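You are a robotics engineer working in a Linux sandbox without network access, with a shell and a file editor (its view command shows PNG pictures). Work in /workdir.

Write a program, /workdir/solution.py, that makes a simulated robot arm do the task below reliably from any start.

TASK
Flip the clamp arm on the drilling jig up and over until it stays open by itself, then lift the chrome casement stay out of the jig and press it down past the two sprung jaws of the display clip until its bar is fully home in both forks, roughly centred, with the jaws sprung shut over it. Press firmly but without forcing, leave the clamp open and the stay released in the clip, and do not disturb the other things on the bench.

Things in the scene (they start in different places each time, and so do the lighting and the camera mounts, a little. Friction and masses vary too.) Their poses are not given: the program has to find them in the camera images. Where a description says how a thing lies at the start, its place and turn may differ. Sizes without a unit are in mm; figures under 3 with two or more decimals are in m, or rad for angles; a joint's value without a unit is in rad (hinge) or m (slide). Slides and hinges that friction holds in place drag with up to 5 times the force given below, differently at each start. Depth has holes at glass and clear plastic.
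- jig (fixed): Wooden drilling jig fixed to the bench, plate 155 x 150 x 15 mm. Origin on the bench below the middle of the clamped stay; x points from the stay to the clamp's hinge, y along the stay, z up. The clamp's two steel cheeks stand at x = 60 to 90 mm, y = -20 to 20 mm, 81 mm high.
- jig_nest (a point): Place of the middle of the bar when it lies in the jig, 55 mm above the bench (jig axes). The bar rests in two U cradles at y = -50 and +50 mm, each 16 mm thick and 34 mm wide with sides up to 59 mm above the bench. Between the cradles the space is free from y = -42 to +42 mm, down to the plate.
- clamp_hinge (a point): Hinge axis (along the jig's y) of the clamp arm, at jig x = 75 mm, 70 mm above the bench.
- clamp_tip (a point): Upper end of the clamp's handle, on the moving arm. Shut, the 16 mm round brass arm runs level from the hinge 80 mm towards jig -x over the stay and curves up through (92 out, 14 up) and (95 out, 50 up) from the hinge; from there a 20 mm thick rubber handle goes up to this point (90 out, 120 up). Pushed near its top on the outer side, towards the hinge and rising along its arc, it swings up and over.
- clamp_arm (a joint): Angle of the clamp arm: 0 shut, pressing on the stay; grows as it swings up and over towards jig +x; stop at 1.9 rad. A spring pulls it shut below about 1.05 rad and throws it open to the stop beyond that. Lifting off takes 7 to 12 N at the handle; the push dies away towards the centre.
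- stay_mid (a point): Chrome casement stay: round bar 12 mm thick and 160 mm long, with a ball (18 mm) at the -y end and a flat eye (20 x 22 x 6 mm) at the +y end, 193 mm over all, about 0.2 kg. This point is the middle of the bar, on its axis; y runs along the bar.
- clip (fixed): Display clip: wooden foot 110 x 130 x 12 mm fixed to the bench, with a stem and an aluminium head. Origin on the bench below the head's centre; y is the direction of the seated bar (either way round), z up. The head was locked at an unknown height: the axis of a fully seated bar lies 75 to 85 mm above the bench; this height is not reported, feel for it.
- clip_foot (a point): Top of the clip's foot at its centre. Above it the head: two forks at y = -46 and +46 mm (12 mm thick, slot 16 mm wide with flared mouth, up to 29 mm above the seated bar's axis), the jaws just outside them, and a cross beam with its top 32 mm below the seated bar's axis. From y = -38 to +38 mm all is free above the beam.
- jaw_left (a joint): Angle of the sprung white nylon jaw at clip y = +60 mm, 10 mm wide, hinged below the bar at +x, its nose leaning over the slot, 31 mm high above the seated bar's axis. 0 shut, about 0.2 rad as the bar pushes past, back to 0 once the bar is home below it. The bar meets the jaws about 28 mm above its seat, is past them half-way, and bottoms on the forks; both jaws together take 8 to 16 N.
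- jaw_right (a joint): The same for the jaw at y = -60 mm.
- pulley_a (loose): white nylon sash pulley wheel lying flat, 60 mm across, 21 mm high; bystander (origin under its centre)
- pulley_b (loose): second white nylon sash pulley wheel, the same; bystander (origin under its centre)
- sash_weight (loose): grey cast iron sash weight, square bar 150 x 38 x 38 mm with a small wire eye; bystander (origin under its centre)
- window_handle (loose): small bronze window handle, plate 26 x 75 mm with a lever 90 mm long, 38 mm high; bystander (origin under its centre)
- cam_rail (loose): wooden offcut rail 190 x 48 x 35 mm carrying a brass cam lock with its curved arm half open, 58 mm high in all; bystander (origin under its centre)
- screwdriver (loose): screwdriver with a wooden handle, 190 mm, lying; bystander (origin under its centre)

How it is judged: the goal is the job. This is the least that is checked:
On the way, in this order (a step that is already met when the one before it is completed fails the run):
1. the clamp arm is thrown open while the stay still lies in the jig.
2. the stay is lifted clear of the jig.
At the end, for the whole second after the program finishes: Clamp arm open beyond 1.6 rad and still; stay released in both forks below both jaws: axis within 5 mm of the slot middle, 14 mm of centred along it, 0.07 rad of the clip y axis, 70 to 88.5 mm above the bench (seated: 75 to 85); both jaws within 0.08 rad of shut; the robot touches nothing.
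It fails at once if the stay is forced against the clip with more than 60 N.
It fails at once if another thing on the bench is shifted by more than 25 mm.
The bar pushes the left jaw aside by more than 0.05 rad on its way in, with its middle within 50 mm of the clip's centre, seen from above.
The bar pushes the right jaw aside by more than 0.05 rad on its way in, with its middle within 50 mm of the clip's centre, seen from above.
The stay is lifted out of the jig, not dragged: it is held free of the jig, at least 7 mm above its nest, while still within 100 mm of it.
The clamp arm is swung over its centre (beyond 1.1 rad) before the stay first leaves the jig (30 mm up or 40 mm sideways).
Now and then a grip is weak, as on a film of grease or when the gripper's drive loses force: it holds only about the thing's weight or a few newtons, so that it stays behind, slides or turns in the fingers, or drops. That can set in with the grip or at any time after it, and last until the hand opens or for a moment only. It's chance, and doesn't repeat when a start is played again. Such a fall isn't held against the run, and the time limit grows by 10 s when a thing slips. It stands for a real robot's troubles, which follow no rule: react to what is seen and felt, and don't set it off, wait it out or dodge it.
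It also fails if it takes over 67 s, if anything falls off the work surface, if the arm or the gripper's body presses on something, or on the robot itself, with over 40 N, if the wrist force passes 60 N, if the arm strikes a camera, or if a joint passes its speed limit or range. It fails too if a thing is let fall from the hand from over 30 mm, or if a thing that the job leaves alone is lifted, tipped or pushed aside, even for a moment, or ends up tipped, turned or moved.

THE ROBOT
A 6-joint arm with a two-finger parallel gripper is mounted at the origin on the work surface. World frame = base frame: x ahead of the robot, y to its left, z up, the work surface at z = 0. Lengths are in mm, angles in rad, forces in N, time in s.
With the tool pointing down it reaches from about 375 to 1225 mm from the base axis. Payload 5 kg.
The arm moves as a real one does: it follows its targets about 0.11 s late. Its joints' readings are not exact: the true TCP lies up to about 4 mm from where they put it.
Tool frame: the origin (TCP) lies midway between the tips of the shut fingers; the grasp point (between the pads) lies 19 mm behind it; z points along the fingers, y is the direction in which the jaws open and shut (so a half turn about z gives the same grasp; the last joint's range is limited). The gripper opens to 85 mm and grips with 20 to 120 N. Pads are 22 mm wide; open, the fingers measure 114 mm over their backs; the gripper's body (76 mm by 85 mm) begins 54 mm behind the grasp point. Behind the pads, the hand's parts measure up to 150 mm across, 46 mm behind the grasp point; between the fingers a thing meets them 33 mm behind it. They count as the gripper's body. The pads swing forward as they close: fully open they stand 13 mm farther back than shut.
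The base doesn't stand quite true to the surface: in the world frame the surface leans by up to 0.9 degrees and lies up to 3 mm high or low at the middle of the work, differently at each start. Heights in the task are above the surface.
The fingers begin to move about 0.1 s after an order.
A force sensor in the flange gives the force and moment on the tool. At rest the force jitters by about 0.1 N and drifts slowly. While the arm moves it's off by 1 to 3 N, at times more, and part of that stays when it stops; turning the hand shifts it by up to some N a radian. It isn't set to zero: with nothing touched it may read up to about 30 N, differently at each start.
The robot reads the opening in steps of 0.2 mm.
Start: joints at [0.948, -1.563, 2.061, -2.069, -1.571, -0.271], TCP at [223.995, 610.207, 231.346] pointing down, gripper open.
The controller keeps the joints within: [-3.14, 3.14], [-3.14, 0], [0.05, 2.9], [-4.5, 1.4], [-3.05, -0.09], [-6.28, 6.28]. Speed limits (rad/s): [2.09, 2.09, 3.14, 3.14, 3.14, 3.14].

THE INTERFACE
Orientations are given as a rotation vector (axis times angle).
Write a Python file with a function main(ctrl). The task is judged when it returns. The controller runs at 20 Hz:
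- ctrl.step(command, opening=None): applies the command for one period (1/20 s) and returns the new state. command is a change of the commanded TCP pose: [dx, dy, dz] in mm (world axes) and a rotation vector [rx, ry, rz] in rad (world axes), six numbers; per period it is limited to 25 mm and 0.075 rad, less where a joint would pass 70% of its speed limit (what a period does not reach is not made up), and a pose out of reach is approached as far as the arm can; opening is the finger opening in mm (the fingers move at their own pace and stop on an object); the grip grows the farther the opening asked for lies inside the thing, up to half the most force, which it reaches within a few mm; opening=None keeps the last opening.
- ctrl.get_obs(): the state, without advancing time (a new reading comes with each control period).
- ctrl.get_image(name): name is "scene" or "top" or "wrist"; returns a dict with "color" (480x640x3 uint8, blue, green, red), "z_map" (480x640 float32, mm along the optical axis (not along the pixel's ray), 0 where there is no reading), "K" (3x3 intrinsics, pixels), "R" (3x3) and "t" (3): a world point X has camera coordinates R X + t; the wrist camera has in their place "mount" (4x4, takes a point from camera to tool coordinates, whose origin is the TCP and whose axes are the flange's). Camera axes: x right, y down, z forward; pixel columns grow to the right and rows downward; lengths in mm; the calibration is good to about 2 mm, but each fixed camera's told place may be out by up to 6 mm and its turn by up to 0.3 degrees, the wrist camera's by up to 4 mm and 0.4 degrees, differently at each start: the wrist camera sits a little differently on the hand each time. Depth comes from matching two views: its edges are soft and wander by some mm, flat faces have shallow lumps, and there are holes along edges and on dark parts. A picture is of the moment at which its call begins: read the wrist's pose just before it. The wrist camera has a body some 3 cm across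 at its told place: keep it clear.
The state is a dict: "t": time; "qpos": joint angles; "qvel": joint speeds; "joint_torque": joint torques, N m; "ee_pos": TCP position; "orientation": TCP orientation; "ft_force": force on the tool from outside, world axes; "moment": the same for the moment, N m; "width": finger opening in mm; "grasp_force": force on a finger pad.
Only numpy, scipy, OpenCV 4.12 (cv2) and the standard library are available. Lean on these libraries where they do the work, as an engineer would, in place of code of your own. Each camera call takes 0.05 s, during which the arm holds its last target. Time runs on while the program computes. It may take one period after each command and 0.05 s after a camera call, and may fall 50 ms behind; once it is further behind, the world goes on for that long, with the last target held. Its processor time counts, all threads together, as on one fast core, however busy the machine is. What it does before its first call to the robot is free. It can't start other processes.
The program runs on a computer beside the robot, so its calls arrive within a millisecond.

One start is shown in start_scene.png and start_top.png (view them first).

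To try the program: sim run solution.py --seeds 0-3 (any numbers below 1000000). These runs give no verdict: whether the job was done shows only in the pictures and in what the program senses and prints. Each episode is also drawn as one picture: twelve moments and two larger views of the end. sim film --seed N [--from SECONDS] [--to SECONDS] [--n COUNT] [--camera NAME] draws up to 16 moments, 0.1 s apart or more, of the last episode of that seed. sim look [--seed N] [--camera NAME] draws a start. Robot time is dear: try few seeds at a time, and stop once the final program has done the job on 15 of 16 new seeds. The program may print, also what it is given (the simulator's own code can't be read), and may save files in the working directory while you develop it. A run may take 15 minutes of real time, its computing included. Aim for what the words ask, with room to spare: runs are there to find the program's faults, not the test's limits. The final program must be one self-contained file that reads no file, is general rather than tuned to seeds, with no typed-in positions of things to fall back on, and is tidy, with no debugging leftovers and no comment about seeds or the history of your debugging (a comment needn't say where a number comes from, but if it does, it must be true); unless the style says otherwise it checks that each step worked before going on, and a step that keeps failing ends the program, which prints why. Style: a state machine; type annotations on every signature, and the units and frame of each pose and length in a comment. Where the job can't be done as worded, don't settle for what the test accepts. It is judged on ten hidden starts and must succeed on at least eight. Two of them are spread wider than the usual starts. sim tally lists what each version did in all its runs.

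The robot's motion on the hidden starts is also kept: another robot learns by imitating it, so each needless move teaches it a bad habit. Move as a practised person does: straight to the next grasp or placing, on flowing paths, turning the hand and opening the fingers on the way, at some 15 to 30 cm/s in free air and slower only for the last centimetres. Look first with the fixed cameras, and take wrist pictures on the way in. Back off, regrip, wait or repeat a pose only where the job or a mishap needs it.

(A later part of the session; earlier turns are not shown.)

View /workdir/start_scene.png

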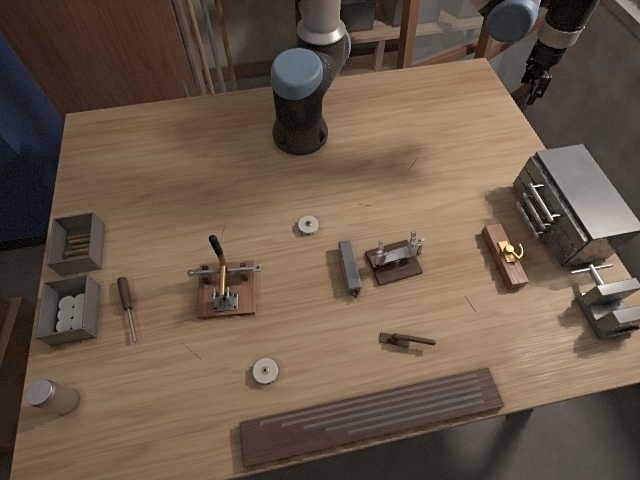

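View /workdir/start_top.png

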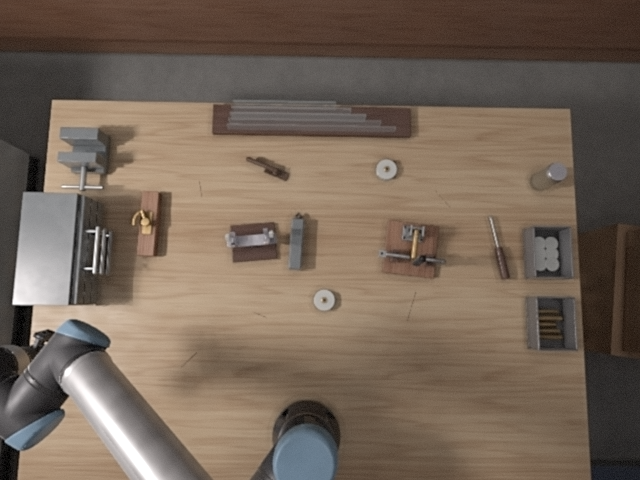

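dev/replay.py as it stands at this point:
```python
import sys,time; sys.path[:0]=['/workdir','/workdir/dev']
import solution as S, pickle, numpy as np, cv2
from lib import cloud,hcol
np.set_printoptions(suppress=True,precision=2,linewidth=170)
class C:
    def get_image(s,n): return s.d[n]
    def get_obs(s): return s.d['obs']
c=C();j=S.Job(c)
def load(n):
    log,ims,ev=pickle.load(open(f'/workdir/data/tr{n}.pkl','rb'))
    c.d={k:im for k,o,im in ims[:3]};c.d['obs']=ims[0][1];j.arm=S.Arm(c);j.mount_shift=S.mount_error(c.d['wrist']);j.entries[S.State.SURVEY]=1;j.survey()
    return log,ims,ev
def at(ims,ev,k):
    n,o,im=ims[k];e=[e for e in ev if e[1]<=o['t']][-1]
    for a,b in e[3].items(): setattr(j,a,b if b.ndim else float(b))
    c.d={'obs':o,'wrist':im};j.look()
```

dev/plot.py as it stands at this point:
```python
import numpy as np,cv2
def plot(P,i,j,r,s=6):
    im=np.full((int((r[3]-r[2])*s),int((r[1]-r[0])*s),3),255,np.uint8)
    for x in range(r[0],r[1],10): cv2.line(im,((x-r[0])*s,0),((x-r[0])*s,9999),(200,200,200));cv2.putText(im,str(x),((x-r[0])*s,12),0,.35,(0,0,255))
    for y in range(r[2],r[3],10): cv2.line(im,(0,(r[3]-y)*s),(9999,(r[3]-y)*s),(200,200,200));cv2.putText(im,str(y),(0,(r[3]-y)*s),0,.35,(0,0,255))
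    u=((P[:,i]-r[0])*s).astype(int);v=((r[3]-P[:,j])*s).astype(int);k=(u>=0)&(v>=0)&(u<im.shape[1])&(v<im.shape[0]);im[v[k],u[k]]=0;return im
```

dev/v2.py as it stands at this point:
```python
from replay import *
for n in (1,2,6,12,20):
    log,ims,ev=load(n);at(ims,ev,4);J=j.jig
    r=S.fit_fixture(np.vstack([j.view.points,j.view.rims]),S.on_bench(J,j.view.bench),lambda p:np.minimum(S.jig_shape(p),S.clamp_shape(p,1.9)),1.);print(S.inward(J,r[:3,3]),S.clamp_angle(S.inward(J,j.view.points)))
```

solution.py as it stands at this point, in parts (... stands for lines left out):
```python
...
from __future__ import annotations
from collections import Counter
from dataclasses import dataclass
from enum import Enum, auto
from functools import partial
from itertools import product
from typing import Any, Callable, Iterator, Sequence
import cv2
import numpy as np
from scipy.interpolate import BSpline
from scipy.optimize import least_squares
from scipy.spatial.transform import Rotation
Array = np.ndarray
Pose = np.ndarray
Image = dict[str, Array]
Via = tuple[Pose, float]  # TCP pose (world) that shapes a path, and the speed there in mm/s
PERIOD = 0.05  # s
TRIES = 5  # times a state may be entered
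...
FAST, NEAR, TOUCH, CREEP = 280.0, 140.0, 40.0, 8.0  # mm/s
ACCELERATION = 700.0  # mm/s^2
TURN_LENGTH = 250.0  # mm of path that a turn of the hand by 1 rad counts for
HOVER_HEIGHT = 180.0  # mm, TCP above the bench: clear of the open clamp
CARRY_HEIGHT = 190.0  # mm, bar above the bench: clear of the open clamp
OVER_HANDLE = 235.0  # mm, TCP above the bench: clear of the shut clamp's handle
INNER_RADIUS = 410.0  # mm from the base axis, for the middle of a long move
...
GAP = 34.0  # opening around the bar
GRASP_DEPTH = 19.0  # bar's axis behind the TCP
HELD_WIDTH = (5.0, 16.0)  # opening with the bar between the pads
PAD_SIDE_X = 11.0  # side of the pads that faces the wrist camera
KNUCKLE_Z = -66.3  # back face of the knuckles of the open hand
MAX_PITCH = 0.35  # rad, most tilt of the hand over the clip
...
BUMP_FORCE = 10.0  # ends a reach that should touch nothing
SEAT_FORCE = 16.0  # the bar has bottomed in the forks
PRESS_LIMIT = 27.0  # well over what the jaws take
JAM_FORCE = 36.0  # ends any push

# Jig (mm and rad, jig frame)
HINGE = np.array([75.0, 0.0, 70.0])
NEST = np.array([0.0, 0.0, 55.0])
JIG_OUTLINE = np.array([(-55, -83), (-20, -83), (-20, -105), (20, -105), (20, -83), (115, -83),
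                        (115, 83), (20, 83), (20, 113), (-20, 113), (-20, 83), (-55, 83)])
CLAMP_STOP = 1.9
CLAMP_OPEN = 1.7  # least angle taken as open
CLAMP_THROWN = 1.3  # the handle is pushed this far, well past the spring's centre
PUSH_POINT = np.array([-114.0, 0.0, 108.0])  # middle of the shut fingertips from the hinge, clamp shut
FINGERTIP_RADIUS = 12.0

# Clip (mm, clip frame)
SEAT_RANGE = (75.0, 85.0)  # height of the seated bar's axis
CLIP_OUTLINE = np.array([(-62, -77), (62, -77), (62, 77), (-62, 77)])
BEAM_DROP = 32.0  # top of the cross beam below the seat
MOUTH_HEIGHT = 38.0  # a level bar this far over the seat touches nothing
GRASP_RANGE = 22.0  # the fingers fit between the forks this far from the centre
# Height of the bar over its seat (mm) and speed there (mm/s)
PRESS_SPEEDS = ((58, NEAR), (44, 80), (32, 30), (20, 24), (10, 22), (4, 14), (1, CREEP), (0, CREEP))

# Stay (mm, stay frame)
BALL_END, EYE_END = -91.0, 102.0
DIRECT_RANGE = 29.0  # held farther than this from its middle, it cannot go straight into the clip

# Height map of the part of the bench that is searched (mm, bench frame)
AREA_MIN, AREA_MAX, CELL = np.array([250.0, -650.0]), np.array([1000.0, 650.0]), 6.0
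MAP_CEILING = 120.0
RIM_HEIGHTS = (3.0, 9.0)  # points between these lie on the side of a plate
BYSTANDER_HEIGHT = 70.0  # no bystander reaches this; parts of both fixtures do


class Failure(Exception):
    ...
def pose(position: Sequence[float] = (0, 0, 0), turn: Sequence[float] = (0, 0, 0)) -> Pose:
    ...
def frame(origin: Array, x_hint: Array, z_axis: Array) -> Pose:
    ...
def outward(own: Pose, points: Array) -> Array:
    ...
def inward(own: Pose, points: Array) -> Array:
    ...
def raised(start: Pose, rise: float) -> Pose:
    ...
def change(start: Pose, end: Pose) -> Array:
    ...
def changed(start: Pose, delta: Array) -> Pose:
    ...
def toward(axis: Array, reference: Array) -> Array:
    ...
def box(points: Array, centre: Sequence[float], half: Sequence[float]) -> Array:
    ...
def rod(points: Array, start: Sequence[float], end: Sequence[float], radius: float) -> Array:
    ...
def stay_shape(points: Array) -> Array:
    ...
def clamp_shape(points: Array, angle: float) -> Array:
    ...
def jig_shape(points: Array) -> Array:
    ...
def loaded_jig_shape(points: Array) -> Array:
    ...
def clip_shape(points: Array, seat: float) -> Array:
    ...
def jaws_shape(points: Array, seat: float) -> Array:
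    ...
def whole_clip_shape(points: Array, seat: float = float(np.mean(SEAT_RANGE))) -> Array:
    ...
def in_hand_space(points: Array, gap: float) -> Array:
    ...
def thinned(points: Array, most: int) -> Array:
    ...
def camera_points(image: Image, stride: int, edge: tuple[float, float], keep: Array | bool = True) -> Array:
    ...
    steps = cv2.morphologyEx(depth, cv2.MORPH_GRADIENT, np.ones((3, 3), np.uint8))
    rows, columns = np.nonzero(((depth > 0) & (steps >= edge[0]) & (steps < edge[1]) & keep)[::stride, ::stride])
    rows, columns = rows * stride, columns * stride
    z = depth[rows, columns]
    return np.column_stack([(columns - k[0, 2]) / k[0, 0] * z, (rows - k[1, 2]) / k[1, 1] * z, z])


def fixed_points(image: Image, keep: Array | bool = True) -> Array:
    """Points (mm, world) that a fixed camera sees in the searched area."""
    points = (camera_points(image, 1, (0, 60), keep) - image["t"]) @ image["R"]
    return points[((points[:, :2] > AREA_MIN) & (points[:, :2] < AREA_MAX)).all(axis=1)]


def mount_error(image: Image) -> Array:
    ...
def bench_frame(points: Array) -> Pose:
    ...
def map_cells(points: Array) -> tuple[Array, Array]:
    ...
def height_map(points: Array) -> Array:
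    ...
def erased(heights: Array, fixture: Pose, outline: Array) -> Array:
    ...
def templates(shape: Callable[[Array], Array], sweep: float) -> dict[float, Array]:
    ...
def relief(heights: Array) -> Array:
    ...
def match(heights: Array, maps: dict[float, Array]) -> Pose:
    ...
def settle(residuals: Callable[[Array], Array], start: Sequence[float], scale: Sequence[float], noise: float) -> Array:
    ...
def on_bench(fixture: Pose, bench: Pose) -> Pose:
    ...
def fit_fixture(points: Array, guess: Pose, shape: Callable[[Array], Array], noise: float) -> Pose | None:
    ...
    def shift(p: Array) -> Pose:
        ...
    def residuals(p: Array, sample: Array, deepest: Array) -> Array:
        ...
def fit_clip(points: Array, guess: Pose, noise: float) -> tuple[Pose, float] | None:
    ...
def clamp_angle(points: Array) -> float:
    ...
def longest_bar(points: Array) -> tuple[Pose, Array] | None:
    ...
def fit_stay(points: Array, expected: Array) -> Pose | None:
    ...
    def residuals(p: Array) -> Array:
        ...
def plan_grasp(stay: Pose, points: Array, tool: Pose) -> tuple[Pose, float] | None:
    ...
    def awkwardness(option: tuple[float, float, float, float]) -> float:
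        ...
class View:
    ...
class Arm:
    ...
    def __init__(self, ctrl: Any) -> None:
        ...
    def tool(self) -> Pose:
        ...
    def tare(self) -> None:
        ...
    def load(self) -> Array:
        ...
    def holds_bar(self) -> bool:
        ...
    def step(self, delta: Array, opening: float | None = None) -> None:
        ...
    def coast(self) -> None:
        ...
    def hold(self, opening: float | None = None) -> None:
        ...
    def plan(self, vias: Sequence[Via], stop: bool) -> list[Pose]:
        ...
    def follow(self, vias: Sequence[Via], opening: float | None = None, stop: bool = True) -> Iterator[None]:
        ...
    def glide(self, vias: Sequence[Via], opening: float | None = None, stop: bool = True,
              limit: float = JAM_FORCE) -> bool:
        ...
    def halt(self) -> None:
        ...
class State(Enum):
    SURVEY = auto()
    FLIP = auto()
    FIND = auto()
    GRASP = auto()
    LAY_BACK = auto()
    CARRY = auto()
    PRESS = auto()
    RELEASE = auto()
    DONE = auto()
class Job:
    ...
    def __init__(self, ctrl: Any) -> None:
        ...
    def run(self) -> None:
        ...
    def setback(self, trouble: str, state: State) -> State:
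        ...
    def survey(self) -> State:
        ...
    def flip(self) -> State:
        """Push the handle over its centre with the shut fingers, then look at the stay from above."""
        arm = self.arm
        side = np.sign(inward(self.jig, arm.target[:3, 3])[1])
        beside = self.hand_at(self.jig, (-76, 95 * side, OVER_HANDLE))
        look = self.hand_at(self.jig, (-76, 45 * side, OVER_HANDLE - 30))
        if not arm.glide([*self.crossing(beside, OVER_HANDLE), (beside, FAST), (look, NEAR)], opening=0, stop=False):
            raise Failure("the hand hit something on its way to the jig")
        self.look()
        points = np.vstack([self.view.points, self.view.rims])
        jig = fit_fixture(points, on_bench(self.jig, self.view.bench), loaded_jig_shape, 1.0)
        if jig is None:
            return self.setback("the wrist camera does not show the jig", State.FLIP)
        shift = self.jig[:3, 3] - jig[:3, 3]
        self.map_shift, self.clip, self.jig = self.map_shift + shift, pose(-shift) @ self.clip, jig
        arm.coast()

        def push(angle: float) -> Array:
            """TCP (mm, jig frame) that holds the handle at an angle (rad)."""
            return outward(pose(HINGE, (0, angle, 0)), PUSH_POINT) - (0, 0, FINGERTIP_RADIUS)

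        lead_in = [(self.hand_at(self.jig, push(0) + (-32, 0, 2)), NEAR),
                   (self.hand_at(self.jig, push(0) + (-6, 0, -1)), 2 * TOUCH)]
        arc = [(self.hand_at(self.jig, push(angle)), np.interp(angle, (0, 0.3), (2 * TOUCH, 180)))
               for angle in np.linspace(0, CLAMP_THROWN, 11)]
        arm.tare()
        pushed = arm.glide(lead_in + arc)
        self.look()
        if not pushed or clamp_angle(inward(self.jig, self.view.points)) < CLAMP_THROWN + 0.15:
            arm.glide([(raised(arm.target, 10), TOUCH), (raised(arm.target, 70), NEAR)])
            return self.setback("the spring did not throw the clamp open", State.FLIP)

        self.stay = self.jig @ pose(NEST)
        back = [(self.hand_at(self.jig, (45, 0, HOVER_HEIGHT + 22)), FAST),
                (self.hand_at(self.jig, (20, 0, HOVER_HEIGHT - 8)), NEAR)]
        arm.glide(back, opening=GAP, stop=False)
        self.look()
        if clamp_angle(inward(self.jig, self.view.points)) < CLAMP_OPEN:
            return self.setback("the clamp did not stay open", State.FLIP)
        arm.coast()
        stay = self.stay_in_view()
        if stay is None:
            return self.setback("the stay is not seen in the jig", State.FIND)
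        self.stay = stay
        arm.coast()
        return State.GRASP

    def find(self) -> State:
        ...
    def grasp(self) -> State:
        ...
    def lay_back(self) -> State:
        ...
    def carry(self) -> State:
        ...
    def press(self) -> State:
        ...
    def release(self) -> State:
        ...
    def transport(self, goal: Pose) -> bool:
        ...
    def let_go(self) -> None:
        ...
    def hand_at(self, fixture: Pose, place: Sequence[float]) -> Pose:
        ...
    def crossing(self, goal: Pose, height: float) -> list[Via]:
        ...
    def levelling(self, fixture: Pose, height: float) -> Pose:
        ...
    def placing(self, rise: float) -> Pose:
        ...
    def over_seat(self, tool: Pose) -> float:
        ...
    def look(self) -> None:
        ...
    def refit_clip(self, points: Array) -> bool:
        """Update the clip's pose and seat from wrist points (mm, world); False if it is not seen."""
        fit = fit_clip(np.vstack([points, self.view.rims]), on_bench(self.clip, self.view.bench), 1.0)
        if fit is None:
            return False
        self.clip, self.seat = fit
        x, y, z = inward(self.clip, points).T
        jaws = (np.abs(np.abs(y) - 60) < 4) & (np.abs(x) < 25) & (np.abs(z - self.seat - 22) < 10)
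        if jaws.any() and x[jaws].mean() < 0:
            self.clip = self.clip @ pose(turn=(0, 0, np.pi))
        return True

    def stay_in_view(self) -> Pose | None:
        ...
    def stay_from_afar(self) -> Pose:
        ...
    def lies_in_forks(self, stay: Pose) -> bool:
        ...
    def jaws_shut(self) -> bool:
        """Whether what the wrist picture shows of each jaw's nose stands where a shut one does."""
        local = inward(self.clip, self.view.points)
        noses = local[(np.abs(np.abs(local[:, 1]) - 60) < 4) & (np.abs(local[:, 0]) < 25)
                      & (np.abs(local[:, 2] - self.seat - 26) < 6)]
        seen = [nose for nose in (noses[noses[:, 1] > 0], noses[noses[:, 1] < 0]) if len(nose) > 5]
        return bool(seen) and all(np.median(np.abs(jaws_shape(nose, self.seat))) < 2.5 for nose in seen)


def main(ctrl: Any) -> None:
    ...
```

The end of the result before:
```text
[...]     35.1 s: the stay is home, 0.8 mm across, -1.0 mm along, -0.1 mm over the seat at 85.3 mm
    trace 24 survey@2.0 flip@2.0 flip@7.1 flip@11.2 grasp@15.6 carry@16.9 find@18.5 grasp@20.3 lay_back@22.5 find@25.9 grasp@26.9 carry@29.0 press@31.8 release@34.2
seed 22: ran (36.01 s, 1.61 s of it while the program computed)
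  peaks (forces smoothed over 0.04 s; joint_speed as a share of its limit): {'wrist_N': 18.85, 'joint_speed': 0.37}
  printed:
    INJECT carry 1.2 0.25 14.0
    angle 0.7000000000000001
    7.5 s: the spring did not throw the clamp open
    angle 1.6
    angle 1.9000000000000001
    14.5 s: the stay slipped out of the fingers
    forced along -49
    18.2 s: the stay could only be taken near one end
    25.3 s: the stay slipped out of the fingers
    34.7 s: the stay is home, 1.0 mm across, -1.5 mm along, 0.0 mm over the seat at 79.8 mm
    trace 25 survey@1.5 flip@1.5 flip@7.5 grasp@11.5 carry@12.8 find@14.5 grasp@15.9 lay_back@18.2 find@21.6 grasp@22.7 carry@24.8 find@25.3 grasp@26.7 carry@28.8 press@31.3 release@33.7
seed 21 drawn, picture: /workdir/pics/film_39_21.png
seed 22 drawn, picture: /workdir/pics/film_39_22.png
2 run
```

```bash
cd /workdir; python3 - <<'E'
s=open('solution.py').read()
def rep(a,b):
    global s
    assert s.count(a)==1,a
    s=s.replace(a,b)
rep('< CLAMP_THROWN + 0.15:','< CLAMP_OVER:')
rep('the spring did not throw the clamp open','the clamp did not go over its centre')
rep('''CLAMP_OPEN = 1.7''','''CLAMP_OVER = 1.15  # least angle taken as past the spring's centre
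CLAMP_OPEN = 1.7''')
rep('''        x, y, z = inward(self.clip, points).T
        jaws = (np.abs(np.abs(y) - 60) < 4) & (np.abs(x) < 25) & (np.abs(z - self.seat - 22) < 10)
        if jaws.any() and x[jaws].mean() < 0:
            self.clip = self.clip @ pose(turn=(0, 0, np.pi))
''','')
rep('''        return bool(seen) and all(np.median(np.abs(jaws_shape(nose, self.seat))) < 2.5 for nose in seen)''','''        hinge_side = np.array([np.sign(noses[:, 0].sum()), 1, 1])  # the clip's pose is known either way round
        return bool(seen) and all(np.median(np.abs(jaws_shape(nose * hinge_side, self.seat))) < 2.5 for nose in seen)''')
open('solution.py','w').write(s)
E
cat > dev/v2.py <<'E'
from replay import *
from plot import plot
for n in range(1,21):
    log,ims,ev=load(n);at(ims,ev,4);a=S.clamp_angle(S.inward(j.jig,j.view.points))
    at(ims,ev,len(ims)-1);L=S.inward(j.clip,j.view.points)
    no=L[(np.abs(np.abs(L[:,1])-60)<4)&(np.abs(L[:,0])<25)&(np.abs(L[:,2]-j.seat-26)<6)];sg=np.array([np.sign(no[:,0].sum()),1,1])
    print(n,round(a,2),[(len(q),round(float(np.median(np.abs(S.jaws_shape(q*sg,j.seat)))),2),round(float(np.median(np.abs(S.jaws_shape(q*sg+[3.5,0,0],j.seat)))),2)) for q in (no[no[:,1]>0],no[no[:,1]<0]) if len(q)])
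E
python3 dev/v2.py; sed -n '/^class Job/,$p' solution.py; awk 'length>120' solution.py
```

```text
1 1.9 [(104, 0.5, 1.61), (50, 0.54, 1.32)]
2 1.9 [(96, 0.46, 1.45), (47, 0.81, 1.12)]
3 1.85 [(112, 0.66, 1.46), (47, 0.51, 1.21)]
4 1.9 [(114, 0.73, 1.28), (45, 0.84, 1.06)]
5 1.9 [(108, 0.36, 1.61), (56, 0.47, 1.53)]
6 1.9 [(117, 0.52, 1.48), (50, 0.57, 1.22)]
7 1.9 [(106, 0.56, 1.4), (51, 0.56, 1.31)]
8 1.9 [(111, 0.49, 1.51), (52, 0.93, 1.08)]
9 1.9 [(109, 0.53, 1.42), (44, 0.94, 1.06)]
10 1.9 [(103, 0.4, 1.61), (34, 1.05, 0.85)]
11 1.9 [(117, 0.38, 1.63), (59, 0.24, 1.61)]
12 1.9 [(95, 0.51, 1.53), (43, 0.97, 0.99)]
13 1.9 [(83, 0.6, 1.36), (35, 0.97, 1.08)]
14 1.9 [(113, 0.6, 1.4), (47, 0.67, 1.33)]
15 1.9 [(97, 0.55, 1.36), (48, 0.45, 1.51)]
16 1.9 [(118, 0.6, 1.36), (59, 0.86, 1.1)]
17 1.9 [(57, 0.9, 1.1)]
18 1.9 [(107, 0.54, 1.49), (46, 0.69, 1.1)]
19 1.9 [(104, 0.46, 1.49), (40, 0.92, 0.99)]
20 1.9 [(95, 0.61, 1.45), (40, 0.62, 1.4)]
class Job:
    """The state machine. Each state does one step, checks it and names the next state."""

    arm: Arm
    mount_shift: Array  # mm, tool frame: error of the wrist camera's told place
    first_images: dict[str, Image]  # the fixed cameras' pictures at the start
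    clutter: Array  # mm, height map of the bystanders
    map_shift: Array  # mm, world: from the wrist camera's places to the height map's
    jig: Pose
    clip: Pose
    seat: float  # mm, height of the seated bar's axis, clip frame
    stay: Pose  # where the stay was last known to be
    held: Pose  # the stay in the tool frame
    view: View  # the latest wrist picture

    def __init__(self, ctrl: Any) -> None:
        self.ctrl = ctrl
        self.jig_maps = templates(loaded_jig_shape, 2 * np.pi)
        self.clip_maps = templates(whole_clip_shape, np.pi)
        self.entries: Counter[State] = Counter()
        self.trouble = ""

    def run(self) -> None:
        steps = {State.SURVEY: self.survey, State.FLIP: self.flip, State.FIND: self.find,
                 State.GRASP: self.grasp, State.LAY_BACK: self.lay_back, State.CARRY: self.carry,
                 State.PRESS: self.press, State.RELEASE: self.release}
        self.arm = Arm(self.ctrl)
        self.mount_shift = mount_error(self.ctrl.get_image("wrist"))
        state = State.SURVEY
        while state is not State.DONE:
            self.entries[state] += 1
            if self.entries[state] > TRIES:
                raise Failure(f"{state.name} was tried {TRIES} times; last trouble: {self.trouble}")
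            state = steps[state]()

    def setback(self, trouble: str, state: State) -> State:
        """Report a failed check and go on with the state that mends it."""
        self.trouble = trouble
        print(f"{self.arm.obs['t']:.1f} s: {trouble}")
        return state

    # ------------------------------------------------------------ states

    def survey(self) -> State:
        """Find the jig, the clip and the bystanders with the fixed cameras."""
        self.first_images = {name: self.ctrl.get_image(name) for name in ("top", "scene")}
        points = fixed_points(self.first_images["top" if self.entries[State.SURVEY] % 2 else "scene"])
        bench = bench_frame(points)
        heights = height_map(inward(bench, points))
        jig = fit_fixture(points, bench @ match(heights, self.jig_maps), loaded_jig_shape, 3.0)
        if jig is None:
            return self.setback("the fixed camera does not show the jig", State.SURVEY)
        heights = erased(heights, jig, JIG_OUTLINE)
        clip = fit_clip(points, bench @ match(heights, self.clip_maps), 3.0)
        if clip is None:
            return self.setback("the fixed camera does not show the clip", State.SURVEY)
        self.jig, (self.clip, self.seat) = jig, clip
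        self.map_shift = np.zeros(3)
        others = cv2.medianBlur(erased(heights, self.clip, CLIP_OUTLINE), 3)
        self.clutter = cv2.dilate(np.where(others > 10, others + 6, 0).astype(np.float32), np.ones((3, 3)))
        return State.FLIP

    def flip(self) -> State:
        """Push the handle over its centre with the shut fingers, then look at the stay from above."""
        arm = self.arm
        side = np.sign(inward(self.jig, arm.target[:3, 3])[1])
        beside = self.hand_at(self.jig, (-76, 95 * side, OVER_HANDLE))
        look = self.hand_at(self.jig, (-76, 45 * side, OVER_HANDLE - 30))
        if not arm.glide([*self.crossing(beside, OVER_HANDLE), (beside, FAST), (look, NEAR)], opening=0, stop=False):
            raise Failure("the hand hit something on its way to the jig")
        self.look()
        points = np.vstack([self.view.points, self.view.rims])
        jig = fit_fixture(points, on_bench(self.jig, self.view.bench), loaded_jig_shape, 1.0)
        if jig is None:
            return self.setback("the wrist camera does not show the jig", State.FLIP)
        shift = self.jig[:3, 3] - jig[:3, 3]
        self.map_shift, self.clip, self.jig = self.map_shift + shift, pose(-shift) @ self.clip, jig
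        arm.coast()

        def push(angle: float) -> Array:
            """TCP (mm, jig frame) that holds the handle at an angle (rad)."""
            return outward(pose(HINGE, (0, angle, 0)), PUSH_POINT) - (0, 0, FINGERTIP_RADIUS)

        lead_in = [(self.hand_at(self.jig, push(0) + (-32, 0, 2)), NEAR),
                   (self.hand_at(self.jig, push(0) + (-6, 0, -1)), 2 * TOUCH)]
        arc = [(self.hand_at(self.jig, push(angle)), np.interp(angle, (0, 0.3), (2 * TOUCH, 180)))
               for angle in np.linspace(0, CLAMP_THROWN, 11)]
        arm.tare()
        pushed = arm.glide(lead_in + arc)
        self.look()
        if not pushed or clamp_angle(inward(self.jig, self.view.points)) < CLAMP_OVER:
            arm.glide([(raised(arm.target, 10), TOUCH), (raised(arm.target, 70), NEAR)])
            return self.setback("the clamp did not go over its centre", State.FLIP)

        self.stay = self.jig @ pose(NEST)
        back = [(self.hand_at(self.jig, (45, 0, HOVER_HEIGHT + 22)), FAST),
                (self.hand_at(self.jig, (20, 0, HOVER_HEIGHT - 8)), NEAR)]
        arm.glide(back, opening=GAP, stop=False)
        self.look()
        if clamp_angle(inward(self.jig, self.view.points)) < CLAMP_OPEN:
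            return self.setback("the clamp did not stay open", State.FLIP)
        arm.coast()
        stay = self.stay_in_view()
        if stay is None:
            return self.setback("the stay is not seen in the jig", State.FIND)
        self.stay = stay
        arm.coast()
        return State.GRASP

    def find(self) -> State:
        """After a mishap, look from above until the stay is seen twice in the same place."""
        for _ in range(TRIES):
            tool = self.arm.target
            place = np.append(self.stay[:2, 3], np.clip(self.stay[2, 3] + 110, HOVER_HEIGHT, OVER_HANDLE))
            hover = frame(place, toward(self.stay[:3, 1], tool[:3, 0]), -self.jig[:3, 2])
            self.arm.glide([*self.crossing(hover, HOVER_HEIGHT), (hover, NEAR)], opening=GAP)
            self.look()
            stay = self.stay_in_view()
            if stay is None:
                self.stay = self.stay_from_afar()
                continue
            moved = np.linalg.norm(stay[:3, 3] - self.stay[:3, 3])
            self.stay = stay
            if moved < 15:
                return State.GRASP
        raise Failure("the stay cannot be found lying still")

    def grasp(self) -> State:
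        """Reach down and close on the bar."""
        arm = self.arm
        plan = plan_grasp(self.stay, self.view.points, arm.target)
        if plan is None:
            return self.setback("there is no room for the fingers around the stay", State.FIND)
        grasp, gap = plan
        above = float(np.clip(arm.target[2, 3] - grasp[2, 3] - 25, 45, 100))
        pace = FAST if self.entries[State.GRASP] == 1 else 2 * TOUCH  # a fallen stay may lie in a tight spot
        reach = [(grasp @ pose((0, 0, -above)), FAST), (grasp @ pose((0, 0, -0.6 * above)), pace),
                 (grasp @ pose((0, 0, -12)), min(pace / 2, 2 * TOUCH)), (grasp, TOUCH)]
        arm.tare()
        if not arm.glide(reach, opening=gap, limit=BUMP_FORCE):
            if np.linalg.norm(arm.target[:3, 3] - grasp[:3, 3]) > 5:
                return self.setback("the fingers bumped into something", State.FIND)
            arm.glide([(arm.target @ pose((0, 0, -1.5)), TOUCH)])
        for _ in range(round(1.0 / PERIOD)):
            width = arm.obs["width"]
            arm.hold(opening=0)
            if width < HELD_WIDTH[1] and width - arm.obs["width"] < 0.3:
                break
        if not arm.holds_bar():
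            return self.setback("the fingers did not close on the bar", State.FIND)
        self.held = np.linalg.inv(arm.tool()) @ self.stay
        self.held[1, 3] = 0  # the pads centre the bar
        if abs(self.held[0, 3]) > DIRECT_RANGE + 2:
            return self.setback("the stay could only be taken near one end", State.LAY_BACK)
        return State.PRESS if self.lies_in_forks(self.stay) else State.CARRY

    def lay_back(self) -> State:
        """Lay a stay that is held near one end into the jig's cradles, to take it again by the middle."""
        arm = self.arm
        nest = self.levelling(self.jig, NEST[2])
        if not self.transport(raised(nest, 80)):
            return self.setback("the stay slipped out of the fingers", State.FIND)
        arm.glide([(raised(nest, 55), NEAR), (raised(nest, 25), 2 * TOUCH), (raised(nest, 12), 20), (nest, 15)],
                  limit=BUMP_FORCE)
        self.stay = arm.tool() @ self.held
        self.let_go()
        return State.FIND

    def carry(self) -> State:
        """Lift the stay, bring it over the clip, and measure the clip and the stay in the hand."""
        if not self.transport(self.placing(80)):
            return self.setback("the stay slipped out of the fingers", State.FIND)
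        self.look()
        tool, points = self.view.tool, self.view.points
        local = inward(tool, points)
        on_bar = (np.abs(local[:, 1]) < 14) & (np.linalg.norm(local, axis=1) < 135) & (
            inward(self.clip, points)[:, 2] > self.seat + 40)
        if not self.refit_clip(points[~on_bar]):
            return self.setback("the wrist camera does not show the clip", State.CARRY)
        self.arm.coast()
        stay = fit_stay(points[on_bar], (tool @ self.held)[:3, 3])
        if stay is None:
            return self.setback("the stay is not seen in the hand", State.CARRY)
        self.held = np.linalg.inv(tool) @ stay
        return State.PRESS

    def press(self) -> State:
        """Lower the bar past the jaws until it bottoms on the forks."""
        arm = self.arm
        # The path runs on below the seat, as far as the fingertips stay clear of the beam (mm).
        over_beam = inward(self.clip, self.placing(0)[:3, 3])[2] - (self.seat - BEAM_DROP)
        overrun = float(np.clip(over_beam - 4, 3, 10))
        height = self.over_seat(arm.target)
        path = [(self.placing(rise), speed) for rise, speed in (*PRESS_SPEEDS, (-overrun, CREEP))
                if rise < max(height - 5, 2)]
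        for _ in arm.follow(path):
            if not arm.holds_bar():
                return self.setback("the stay slipped out of the fingers", State.FIND)
            self.stay, height = arm.tool() @ self.held, self.over_seat(arm.tool())
            if height > MOUTH_HEIGHT and np.linalg.norm(arm.load()) < BUMP_FORCE / 2:
                arm.tare()
            # Above the seat the jaws push back as well, so it takes more force to end the press there.
            enough = np.interp(height, (1, 7), (SEAT_FORCE, PRESS_LIMIT))
            if arm.load()[2] > enough or np.linalg.norm(arm.load()) > JAM_FORCE:
                break
        arm.halt()
        if height > MOUTH_HEIGHT:
            return self.setback("the bar jammed above the clip's mouth", State.CARRY)
        return State.RELEASE

    def release(self) -> State:
        """Let go, rise, and see that the bar is home with the jaws shut over it."""
        arm = self.arm
        self.let_go()
        arm.glide([(raised(arm.target, 20), NEAR), (raised(arm.target, 90), FAST)])
        self.look()
        stay = self.stay_in_view()
        if stay is None:
            return self.setback("the stay is not seen in the clip", State.FIND)
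        self.stay = stay
        self.refit_clip(self.view.points[stay_shape(inward(stay, self.view.points)) > 3])
        if not self.lies_in_forks(stay):
            return self.setback("the stay does not lie in the forks", State.FIND)
        x, y, z = inward(self.clip, outward(stay, np.array([[0, -46.0, 0], [0, 46.0, 0]]))).T
        if np.abs(x).max() > 4 or abs(y.mean()) > 10 or z.max() - self.seat > 2.5:
            return self.setback("the bar is not home", State.GRASP)
        if not self.jaws_shut():
            return self.setback("the jaws have not shut over the bar", State.GRASP)
        print(f"{arm.obs['t']:.1f} s: the stay is home, {x.mean():.1f} mm across, {y.mean():.1f} mm along, "
              f"{z.mean() - self.seat:.1f} mm over the seat at {self.seat:.1f} mm")
        return State.DONE

    # ------------------------------------------------------------ moves shared by the states

    def transport(self, goal: Pose) -> bool:
        """Lift the held stay and bring the TCP down to a goal, still moving; False if the stay is lost."""
        arm, start = self.arm, self.arm.target
        lifted, over = (raised(end, CARRY_HEIGHT - (end @ self.held)[2, 3]) for end in (start, goal))
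        travel = change(lifted, over)
        lead = min(70 / (np.linalg.norm(travel[:3]) + 1e-6), 0.3)  # share of the way that rounds the corner
        lift = [(raised(start, rise), speed) for rise, speed in ((15, 2 * TOUCH), (50, FAST))
                if start[2, 3] + rise < lifted[2, 3]]
        across = [(changed(lifted, share * travel), FAST) for share in (0, lead, 1 - lead / 3)]
        for _ in arm.follow([*lift, *across, (changed(goal, -lead / 8 * travel), 0.7 * NEAR)], stop=False):
            if not arm.holds_bar():
                return False
            if np.linalg.norm(arm.load()) > JAM_FORCE:
                arm.halt()
                raise Failure("the stay caught on something while it was carried")
            self.stay = arm.tool() @ self.held
        return True

    def let_go(self) -> None:
        """Open the fingers until they are clear of the bar."""
        for _ in range(round(1.0 / PERIOD)):
            self.arm.hold(opening=GAP)
            if self.arm.obs["width"] > HELD_WIDTH[1] + 2:
                self.arm.tare()
                return
        raise Failure("the fingers do not open")

    # ------------------------------------------------------------ poses for the hand

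    def hand_at(self, fixture: Pose, place: Sequence[float]) -> Pose:
        """TCP pose at a place (mm, fixture frame), pointing down, jaws opening along the fixture's x."""
        along = toward(fixture[:3, 1], self.arm.target[:3, 0])
        return frame(outward(fixture, np.array(place, float)), along, -fixture[:3, 2])

    def crossing(self, goal: Pose, height: float) -> list[Via]:
        """Vias that lead to a goal at no less than height (mm, world z), well out from the base."""
        start = self.arm.target
        vias = []
        if start[2, 3] < height - 10:
            start = raised(start, height - start[2, 3])
            vias += [(raised(self.arm.target, (height - self.arm.target[2, 3]) / 2), FAST), (start, FAST)]
        if np.linalg.norm(goal[:2, 3] - start[:2, 3]) > 200:
            middle = changed(start, change(start, goal) * 0.6)
            middle[:2, 3] *= max(1.0, INNER_RADIUS / np.linalg.norm(middle[:2, 3]))
            vias.append((middle, FAST))
        return vias

    def levelling(self, fixture: Pose, height: float) -> Pose:
        """TCP pose that holds the bar centred and level at a height (mm, fixture z).

        The hand makes up for a slid or turned bar as far as it still fits between forks or cradles.
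        """
        x, y, z = toward(self.held[:3, 1], np.array([1.0, 0, 0]))
        pitch = np.clip(np.arctan2(z, x), -MAX_PITCH, MAX_PITCH)
        slide = np.clip(self.held[0, 3], -GRASP_RANGE, GRASP_RANGE)
        bar_in_tool = pose((slide, *self.held[1:3, 3]), (0, -pitch, y))
        return self.hand_at(fixture, (0, 0, height)) @ np.linalg.inv(bar_in_tool)

    def placing(self, rise: float) -> Pose:
        """TCP pose that holds the bar rise (mm, clip z) over its seat in the clip."""
        return self.levelling(self.clip, self.seat + rise)

    def over_seat(self, tool: Pose) -> float:
        """Height (mm, clip z) of the held bar's middle over its seat, for a TCP pose."""
        return float(inward(self.clip, (tool @ self.held)[:3, 3])[2] - self.seat)

    # ------------------------------------------------------------ looking

    def look(self) -> None:
        """Take a wrist picture."""
        self.arm.obs = self.ctrl.get_obs()
        tool, image = self.arm.tool(), self.ctrl.get_image("wrist")
        mount = pose(-self.mount_shift) @ image["mount"]
        local = outward(mount, camera_points(image, 2, (0, 8)))
        x, _, z = local.T
        hand = (z < 4) & (x < np.interp(-z, (36, 42, 65, 75), (15, 24, 24, 50))) & (x > -50)
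        points = outward(tool, local[~hand])
        bench = bench_frame(points)
        edges = outward(tool @ mount, camera_points(image, 2, (8, 22)))
        self.view = View(tool, points, edges[inward(bench, edges)[:, 2] < RIM_HEIGHTS[1]], bench)

    def refit_clip(self, points: Array) -> bool:
        """Update the clip's pose and seat from wrist points (mm, world); False if it is not seen."""
        fit = fit_clip(np.vstack([points, self.view.rims]), on_bench(self.clip, self.view.bench), 1.0)
        if fit is None:
            return False
        self.clip, self.seat = fit
        return True

    def stay_in_view(self) -> Pose | None:
        """Pose of the stay in the wrist picture, among what bench, fixtures and bystanders leave."""
        levelled = inward(self.view.bench, self.view.points)
        floor = np.maximum(self.clutter[map_cells(levelled + self.map_shift)], 4.5)
        points = thinned(self.view.points[levelled[:, 2] > floor], 6000)
        in_jig = inward(self.jig, points)
        points = points[(jig_shape(in_jig) > 3.5) & (clamp_shape(in_jig, CLAMP_STOP) > 12)]
        points = points[whole_clip_shape(inward(self.clip, points), self.seat) > 3.5]
        return fit_stay(points, self.stay[:3, 3])

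    def stay_from_afar(self) -> Pose:
        """Rough pose of the stay from what is new in the fixed cameras; failing that, a place nearby."""
        bars = []
        for name, first in self.first_images.items():
            image = self.ctrl.get_image(name)
            both = (first["z_map"] > 0) & (image["z_map"] > 0)
            nearer = cv2.medianBlur(np.where(both, first["z_map"] - image["z_map"], 0).astype(np.float32), 3)
            points, bench = fixed_points(image, nearer > 6), bench_frame(fixed_points(first))
            height = inward(bench, points)[:, 2]
            bars.append(longest_bar(points[(height > 4) & (height < MAP_CEILING + 10)
                                           & (clamp_shape(inward(self.jig, points), CLAMP_STOP) > 30)]))
        seen = [bar for bar in bars if bar is not None]
        if seen:
            return pose(-self.map_shift) @ max(seen, key=lambda bar: len(bar[1]))[0]
        return pose(-120 * self.arm.target[:3, 0]) @ self.stay

    def lies_in_forks(self, stay: Pose) -> bool:
        """Whether the bar lies in both forks, home or still on the jaws."""
        x, y, z = inward(self.clip, outward(stay, np.array([[0, -46.0, 0], [0, 46.0, 0]]))).T
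        return bool(np.abs(x).max() < 12 and abs(y.mean()) < 20 and np.abs(z - self.seat - 15).max() < 22)

    def jaws_shut(self) -> bool:
        """Whether what the wrist picture shows of each jaw's nose stands where a shut one does."""
        local = inward(self.clip, self.view.points)
        noses = local[(np.abs(np.abs(local[:, 1]) - 60) < 4) & (np.abs(local[:, 0]) < 25)
                      & (np.abs(local[:, 2] - self.seat - 26) < 6)]
        seen = [nose for nose in (noses[noses[:, 1] > 0], noses[noses[:, 1] < 0]) if len(nose) > 5]
        hinge_side = np.array([np.sign(noses[:, 0].sum()), 1, 1])  # the clip's pose is known either way round
        return bool(seen) and all(np.median(np.abs(jaws_shape(nose * hinge_side, self.seat))) < 2.5 for nose in seen)


def main(ctrl: Any) -> None:
    try:
        Job(ctrl).run()
    except Failure as failure:
        print(f"Stopped: {failure}")
```

```bash
cd /workdir; cat > dev/reach.py <<'E'
import sys; sys.path[:0]=['/workdir']
import solution as S, numpy as np
def main(ctrl):
    a=S.Arm(ctrl)
    for p in ((400,0,200),(330,0,170),(290,0,170),(260,0,200),(400,0,200)):
        T=a.target.copy();T[:3,3]=p;a.glide([(T,250)])
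        for _ in range(6):a.hold()
        print(p,a.obs['ee_pos'].round(1),a.obs['qpos'].round(2),a.load().round(1))
E
sim run dev/reach.py --seeds 0 | grep -v drawn
python3 - <<'E'
s=open('/workdir/solution.py').read()
def rep(a,b):
    global s
    assert s.count(a)==1,a
    s=s.replace(a,b)
i=s.index('    def jaws_shut');k=s.index('\n\ndef main')
s=s[:i]+'''    def jaws_shut(self) -> bool:
        """Whether the top of each jaw that the wrist picture shows stands where a shut one does."""
        x, y, z = inward(self.clip, self.view.points).T
        tops = (np.abs(np.abs(y) - 60) < 4) & (np.abs(x) < 25) & (np.abs(z - self.seat - 30) < 5)
        seen = [jaw for jaw in (tops & (y > 0), tops & (y < 0)) if jaw.sum() > 5]
        return bool(seen) and all(abs(np.median(x[jaw])) < JAW_TOP_X + 3 for jaw in seen)
'''+s[k:]
rep('MOUTH_HEIGHT = 38.0','JAW_TOP_X = 7.5  # top of a shut jaw from the middle of the slot\nMOUTH_HEIGHT = 38.0')
rep('np.array([250.0, -650.0])','np.array([150.0, -650.0])')
open('/workdir/solution.py','w').write(s)
E
cat > dev/v2.py <<'E'
from replay import *
for n in range(1,21):
    log,ims,ev=load(n);at(ims,ev,len(ims)-1);x,y,z=S.inward(j.clip,j.view.points).T
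    tops = (np.abs(np.abs(y) - 60) < 4) & (np.abs(x) < 25) & (np.abs(z - j.seat - 30) < 5)
    print([(int(q.sum()),round(float(abs(np.median(x[q]))),1)) for q in (tops&(y>0),tops&(y<0)) if q.any()],end=' ')
print()
import copy,io,contextlib
rng=np.random.default_rng(1);bad=0;N=0
for k in range(26):
    log,ims,ev=load(k);J,Cl=j.jig,j.clip
    for cam in (1,2):
      for r in range(2):
        M=S.pose((500+rng.uniform(-80,120),rng.uniform(-80,80),0),(0,0,rng.uniform(-.6,.6)))@S.pose((-500,0,0))
        c.d={n:dict(im) for n,o,im in ims[1:3]}
        for im in c.d.values(): im['R']=im['R']@M[:3,:3].T;im['t']=im['t']-im['R']@M[:3,3]
        j.entries[S.State.SURVEY]=cam;st=j.survey();N+=1
        e=[np.linalg.norm((M@a)[:2,3]-b[:2,3]) for a,b in((J,j.jig),(Cl,j.clip))]
        if st!=S.State.FLIP or max(e)>(5 if cam==1 else 20): print(k,cam,st,np.round(e),(M@J)[:2,3],(M@Cl)[:2,3]);bad+=1
print(bad,N)
# false positives: true clip blanked out
for k in range(26):
    log,ims,ev=load(k);Cl=j.clip;c.d={n:dict(im) for n,o,im in ims[1:3]}
    W,ok=cloud(c.d['top']);z=c.d['top']['z_map'].copy();z[np.linalg.norm(W[...,:2]-Cl[:2,3],axis=2)<85]=0;c.d['top']['z_map']=z
    with contextlib.redirect_stdout(io.StringIO()): j.entries[S.State.SURVEY]=1;st=j.survey()
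    if st==S.State.FLIP: print('false',k,j.clip[:3,3])
E
python3 dev/v2.py
```

```text
seed 0: ran (8.25 s)
  peaks (forces smoothed over 0.04 s; joint_speed as a share of its limit): {'wrist_N': 1.23, 'joint_speed': 0.41}
  printed:
    (400, 0, 200) [400.   0. 200.] [-0.45 -2.04  2.47 -2.   -1.57 -1.67] [ 0.2  0.3 -0.5]
    (330, 0, 170) [330.  -0. 170.] [-0.56 -2.22  2.6  -1.95 -1.57 -1.77] [-0.3  0.8  0.1]
    (290, 0, 170) [290.  -0. 170.] [-0.64 -2.37  2.63 -1.83 -1.57 -1.86] [ 0.2  0.3 -0.5]
    (260, 0, 200) [260.  -0. 200.] [-0.73 -2.51  2.6  -1.66 -1.57 -1.95] [ 0.1 -0.  -0.6]
    (400, 0, 200) [400.   0. 200.] [-0.45 -2.04  2.47 -2.   -1.57 -1.67] [-1.1  0.5 -0.2]
1 run
[(75, 7.8), (31, 7.0)] [(77, 7.7), (31, 7.6)] [(74, 8.0), (35, 7.0)] [(73, 8.0), (29, 7.4)] [(77, 7.1), (37, 7.4)] [(84, 8.0), (34, 7.2)] [(72, 7.6), (30, 7.5)] [(79, 8.1), (33, 7.8)] [(72, 7.7), (28, 7.9)] [(71, 7.8), (21, 7.3)] [(80, 7.5), (43, 7.7)] [(66, 7.6), (30, 8.6)] [(57, 7.3), (23, 8.1)] [(75, 7.6), (32, 6.8)] [(68, 7.3), (33, 7.3)] [(77, 7.8), (39, 7.6)] [(45, 8.6)] [(72, 7.8), (33, 7.2)] [(69, 7.2), (26, 7.6)] [(60, 8.3), (25, 7.6)] 
0.0 s: the fixed camera does not show the jig
7 1 State.SURVEY [205.  33.] [ 477.41 -152.2 ] [563.06 205.97]
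0.0 s: the fixed camera does not show the jig
19 1 State.SURVEY [163.  90.] [ 268.74 -275.75] [524.76  22.69]
2 104
```

```bash
cd /workdir; cat > dev/v2.py <<'E'
from replay import *
import io,contextlib
rng=np.random.default_rng(1)
for k in range(20):
    for cam in (1,2):
      for r in range(2):
        M=S.pose((500+rng.uniform(-80,120),rng.uniform(-80,80),0),(0,0,rng.uniform(-.6,.6)))@S.pose((-500,0,0))
        if k not in(7,19) or cam!=1: continue
        log,ims,ev=load(k);J=M@j.jig
        im=dict(ims[1][2]);im['R']=im['R']@M[:3,:3].T;im['t']=im['t']-im['R']@M[:3,3]
        P=S.fixed_points(im);b=S.bench_frame(P);H=S.height_map(S.inward(b,P));g=S.match(H,j.jig_maps)
        print(k,J[:3,3],g[:3,3],b[:3,2],b[2,3],S.fit_fixture(P,b@g,S.loaded_jig_shape,3.) is not None,S.fit_fixture(P,J,S.loaded_jig_shape,3.) is not None)
        cv2.imwrite(f'dev/h{k}{r}.png',cv2.resize((H*2).astype(np.uint8),None,fx=4,fy=4,interpolation=0))
cv2.imwrite('dev/a.png',np.vstack([np.hstack([cv2.imread(f'dev/h{k}{r}.png') for r in (0,1)]) for k in (7,19)]))
E
python3 dev/v2.py
```

View /workdir/dev/a.png

```text
7 [ 682.14 -164.25   -1.26] [ 681. -161.    0.] [-0.01 -0.01  1.  ] -3.017344792891074 True True
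7 [ 477.41 -152.2    -1.26] [561. 175.   0.] [-0.01 -0.01  1.  ] -6.358006108957317 False True
19 [ 268.74 -275.75    9.36] [ 321. -299.    0.] [-0.    0.01  1.  ] 4.762017982449261 False True
19 [ 607.81 -271.14    9.36] [ 603. -269.    0.] [-0.01  0.01  1.  ] -0.609316261701648 True True
```

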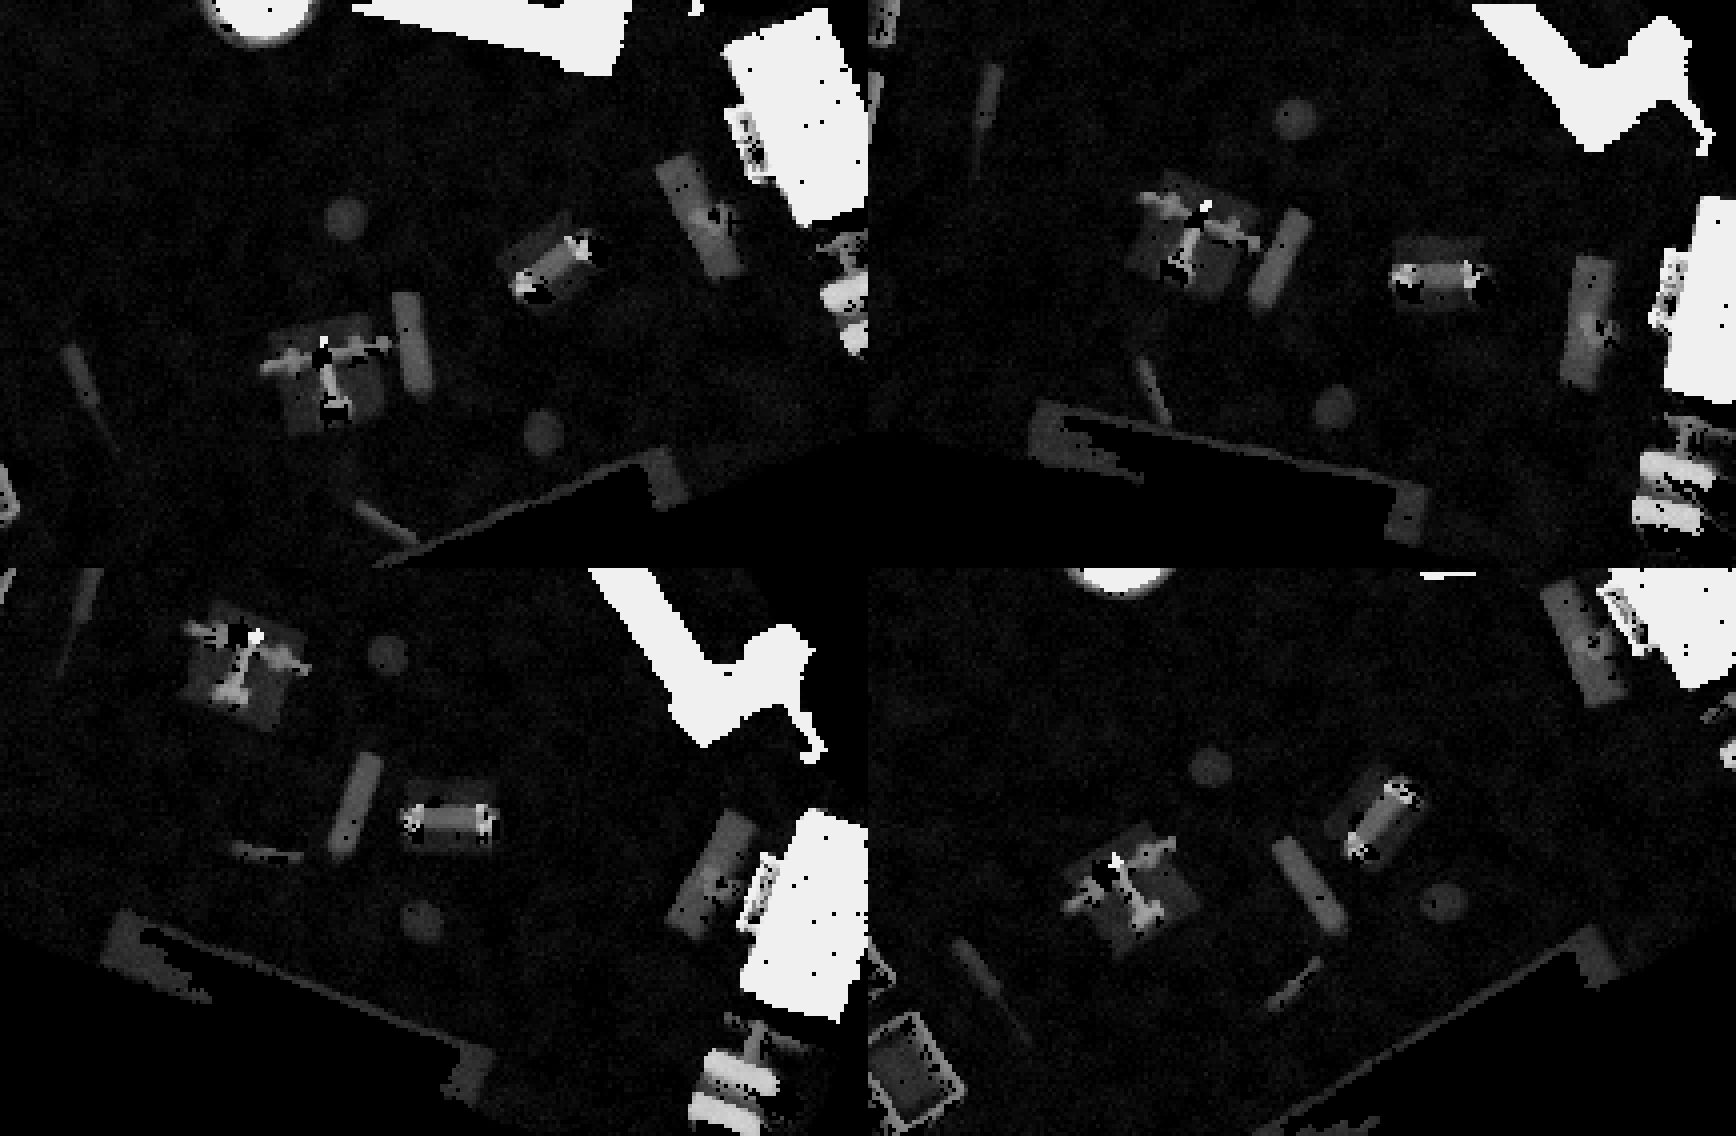

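```bash
cd /workdir; python3 - <<'E'
s=open('/workdir/solution.py').read()
def rep(a,b):
    global s
    assert s.count(a)==1,a
    s=s.replace(a,b)
rep('''def fixed_points(image: Image, keep: Array | bool = True) -> Array:
    """Points (mm, world) that a fixed camera sees in the searched area."""''','''def fixed_points(image: Image, edge: float = np.inf, keep: Array | bool = True) -> Array:
    """Points (mm, world) that a fixed camera sees in the searched area, less depth steps over edge (mm)."""''')
rep('(0, 60), keep','(0, edge), keep')
rep('fixed_points(image, nearer > 6)','fixed_points(image, 60, nearer > 6)')
rep('''        heights = height_map(inward(bench, points))
''','''        heights = height_map(inward(bench, points))
''')
open('/workdir/solution.py','w').write(s)
E
cat > dev/v2.py <<'E'
from replay import *
import io,contextlib
rng=np.random.default_rng(1);bad=0;N=0;marg=[];E=[]
for k in range(26):
    log,ims,ev=load(k);J,Cl=j.jig,j.clip
    for cam in (1,2):
      for r in range(3):
        M=S.pose((500+rng.uniform(-40,120),rng.uniform(-80,80),0),(0,0,rng.uniform(-.5,.5)))@S.pose((-500,0,0))
        c.d={n:dict(im) for n,o,im in ims[1:3]}
        for im in c.d.values(): im['R']=im['R']@M[:3,:3].T;im['t']=im['t']-im['R']@M[:3,3]
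        j.entries[S.State.SURVEY]=cam;st=j.survey();N+=1
        e=[np.linalg.norm((M@a)[:2,3]-b[:2,3]) for a,b in((J,j.jig),(Cl,j.clip))]
        if st!=S.State.FLIP or max(e)>(5 if cam==1 else 20): print(k,cam,st,np.round(e),(M@J)[:2,3],(M@Cl)[:2,3]);bad+=1
        if cam==1 and r==0:
            P=S.fixed_points(c.d['top']);b=S.bench_frame(P);H=S.height_map(S.inward(b,P));m=[]
            for maps,T,HH in((j.jig_maps,j.jig,H),(j.clip_maps,j.clip,S.erased(H,j.jig,S.JIG_OUTLINE))):
                cost=np.min([cv2.matchTemplate(S.relief(HH),S.relief(t),cv2.TM_SQDIFF,mask=(t>0).astype(np.float32))/(t>0).sum() for t in maps.values()],0)
                xy=(np.indices(cost.shape).transpose(1,2,0)+23.5)*6+S.AREA_MIN;near=np.linalg.norm(xy-T[:2,3],axis=2)<40;m.append(cost[~near].min()/cost[near].min())
            marg.append(m)
print(bad,N,np.min(marg,0),np.median(marg,0))
for k in range(26):
    log,ims,ev=load(k);Cl=j.clip;c.d={n:dict(im) for n,o,im in ims[1:3]}
    W,ok=cloud(c.d['top']);z=c.d['top']['z_map'].copy();z[np.linalg.norm(W[...,:2]-Cl[:2,3],axis=2)<85]=0;c.d['top']['z_map']=z
    with contextlib.redirect_stdout(io.StringIO()): j.entries[S.State.SURVEY]=1;st=j.survey()
    if st==S.State.FLIP: print('false',k,j.clip[:3,3])
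E
python3 dev/v2.py
```

```text
0.0 s: the fixed camera does not show the jig
4 1 State.SURVEY [ 89. 130.] [656.72 149.05] [ 610.63 -302.62]
0.0 s: the fixed camera does not show the clip
16 1 State.SURVEY [154. 386.] [ 460.02 -235.15] [262.29 185.16]
2 156 [0.31 0.09] [2.27 4.57]
```

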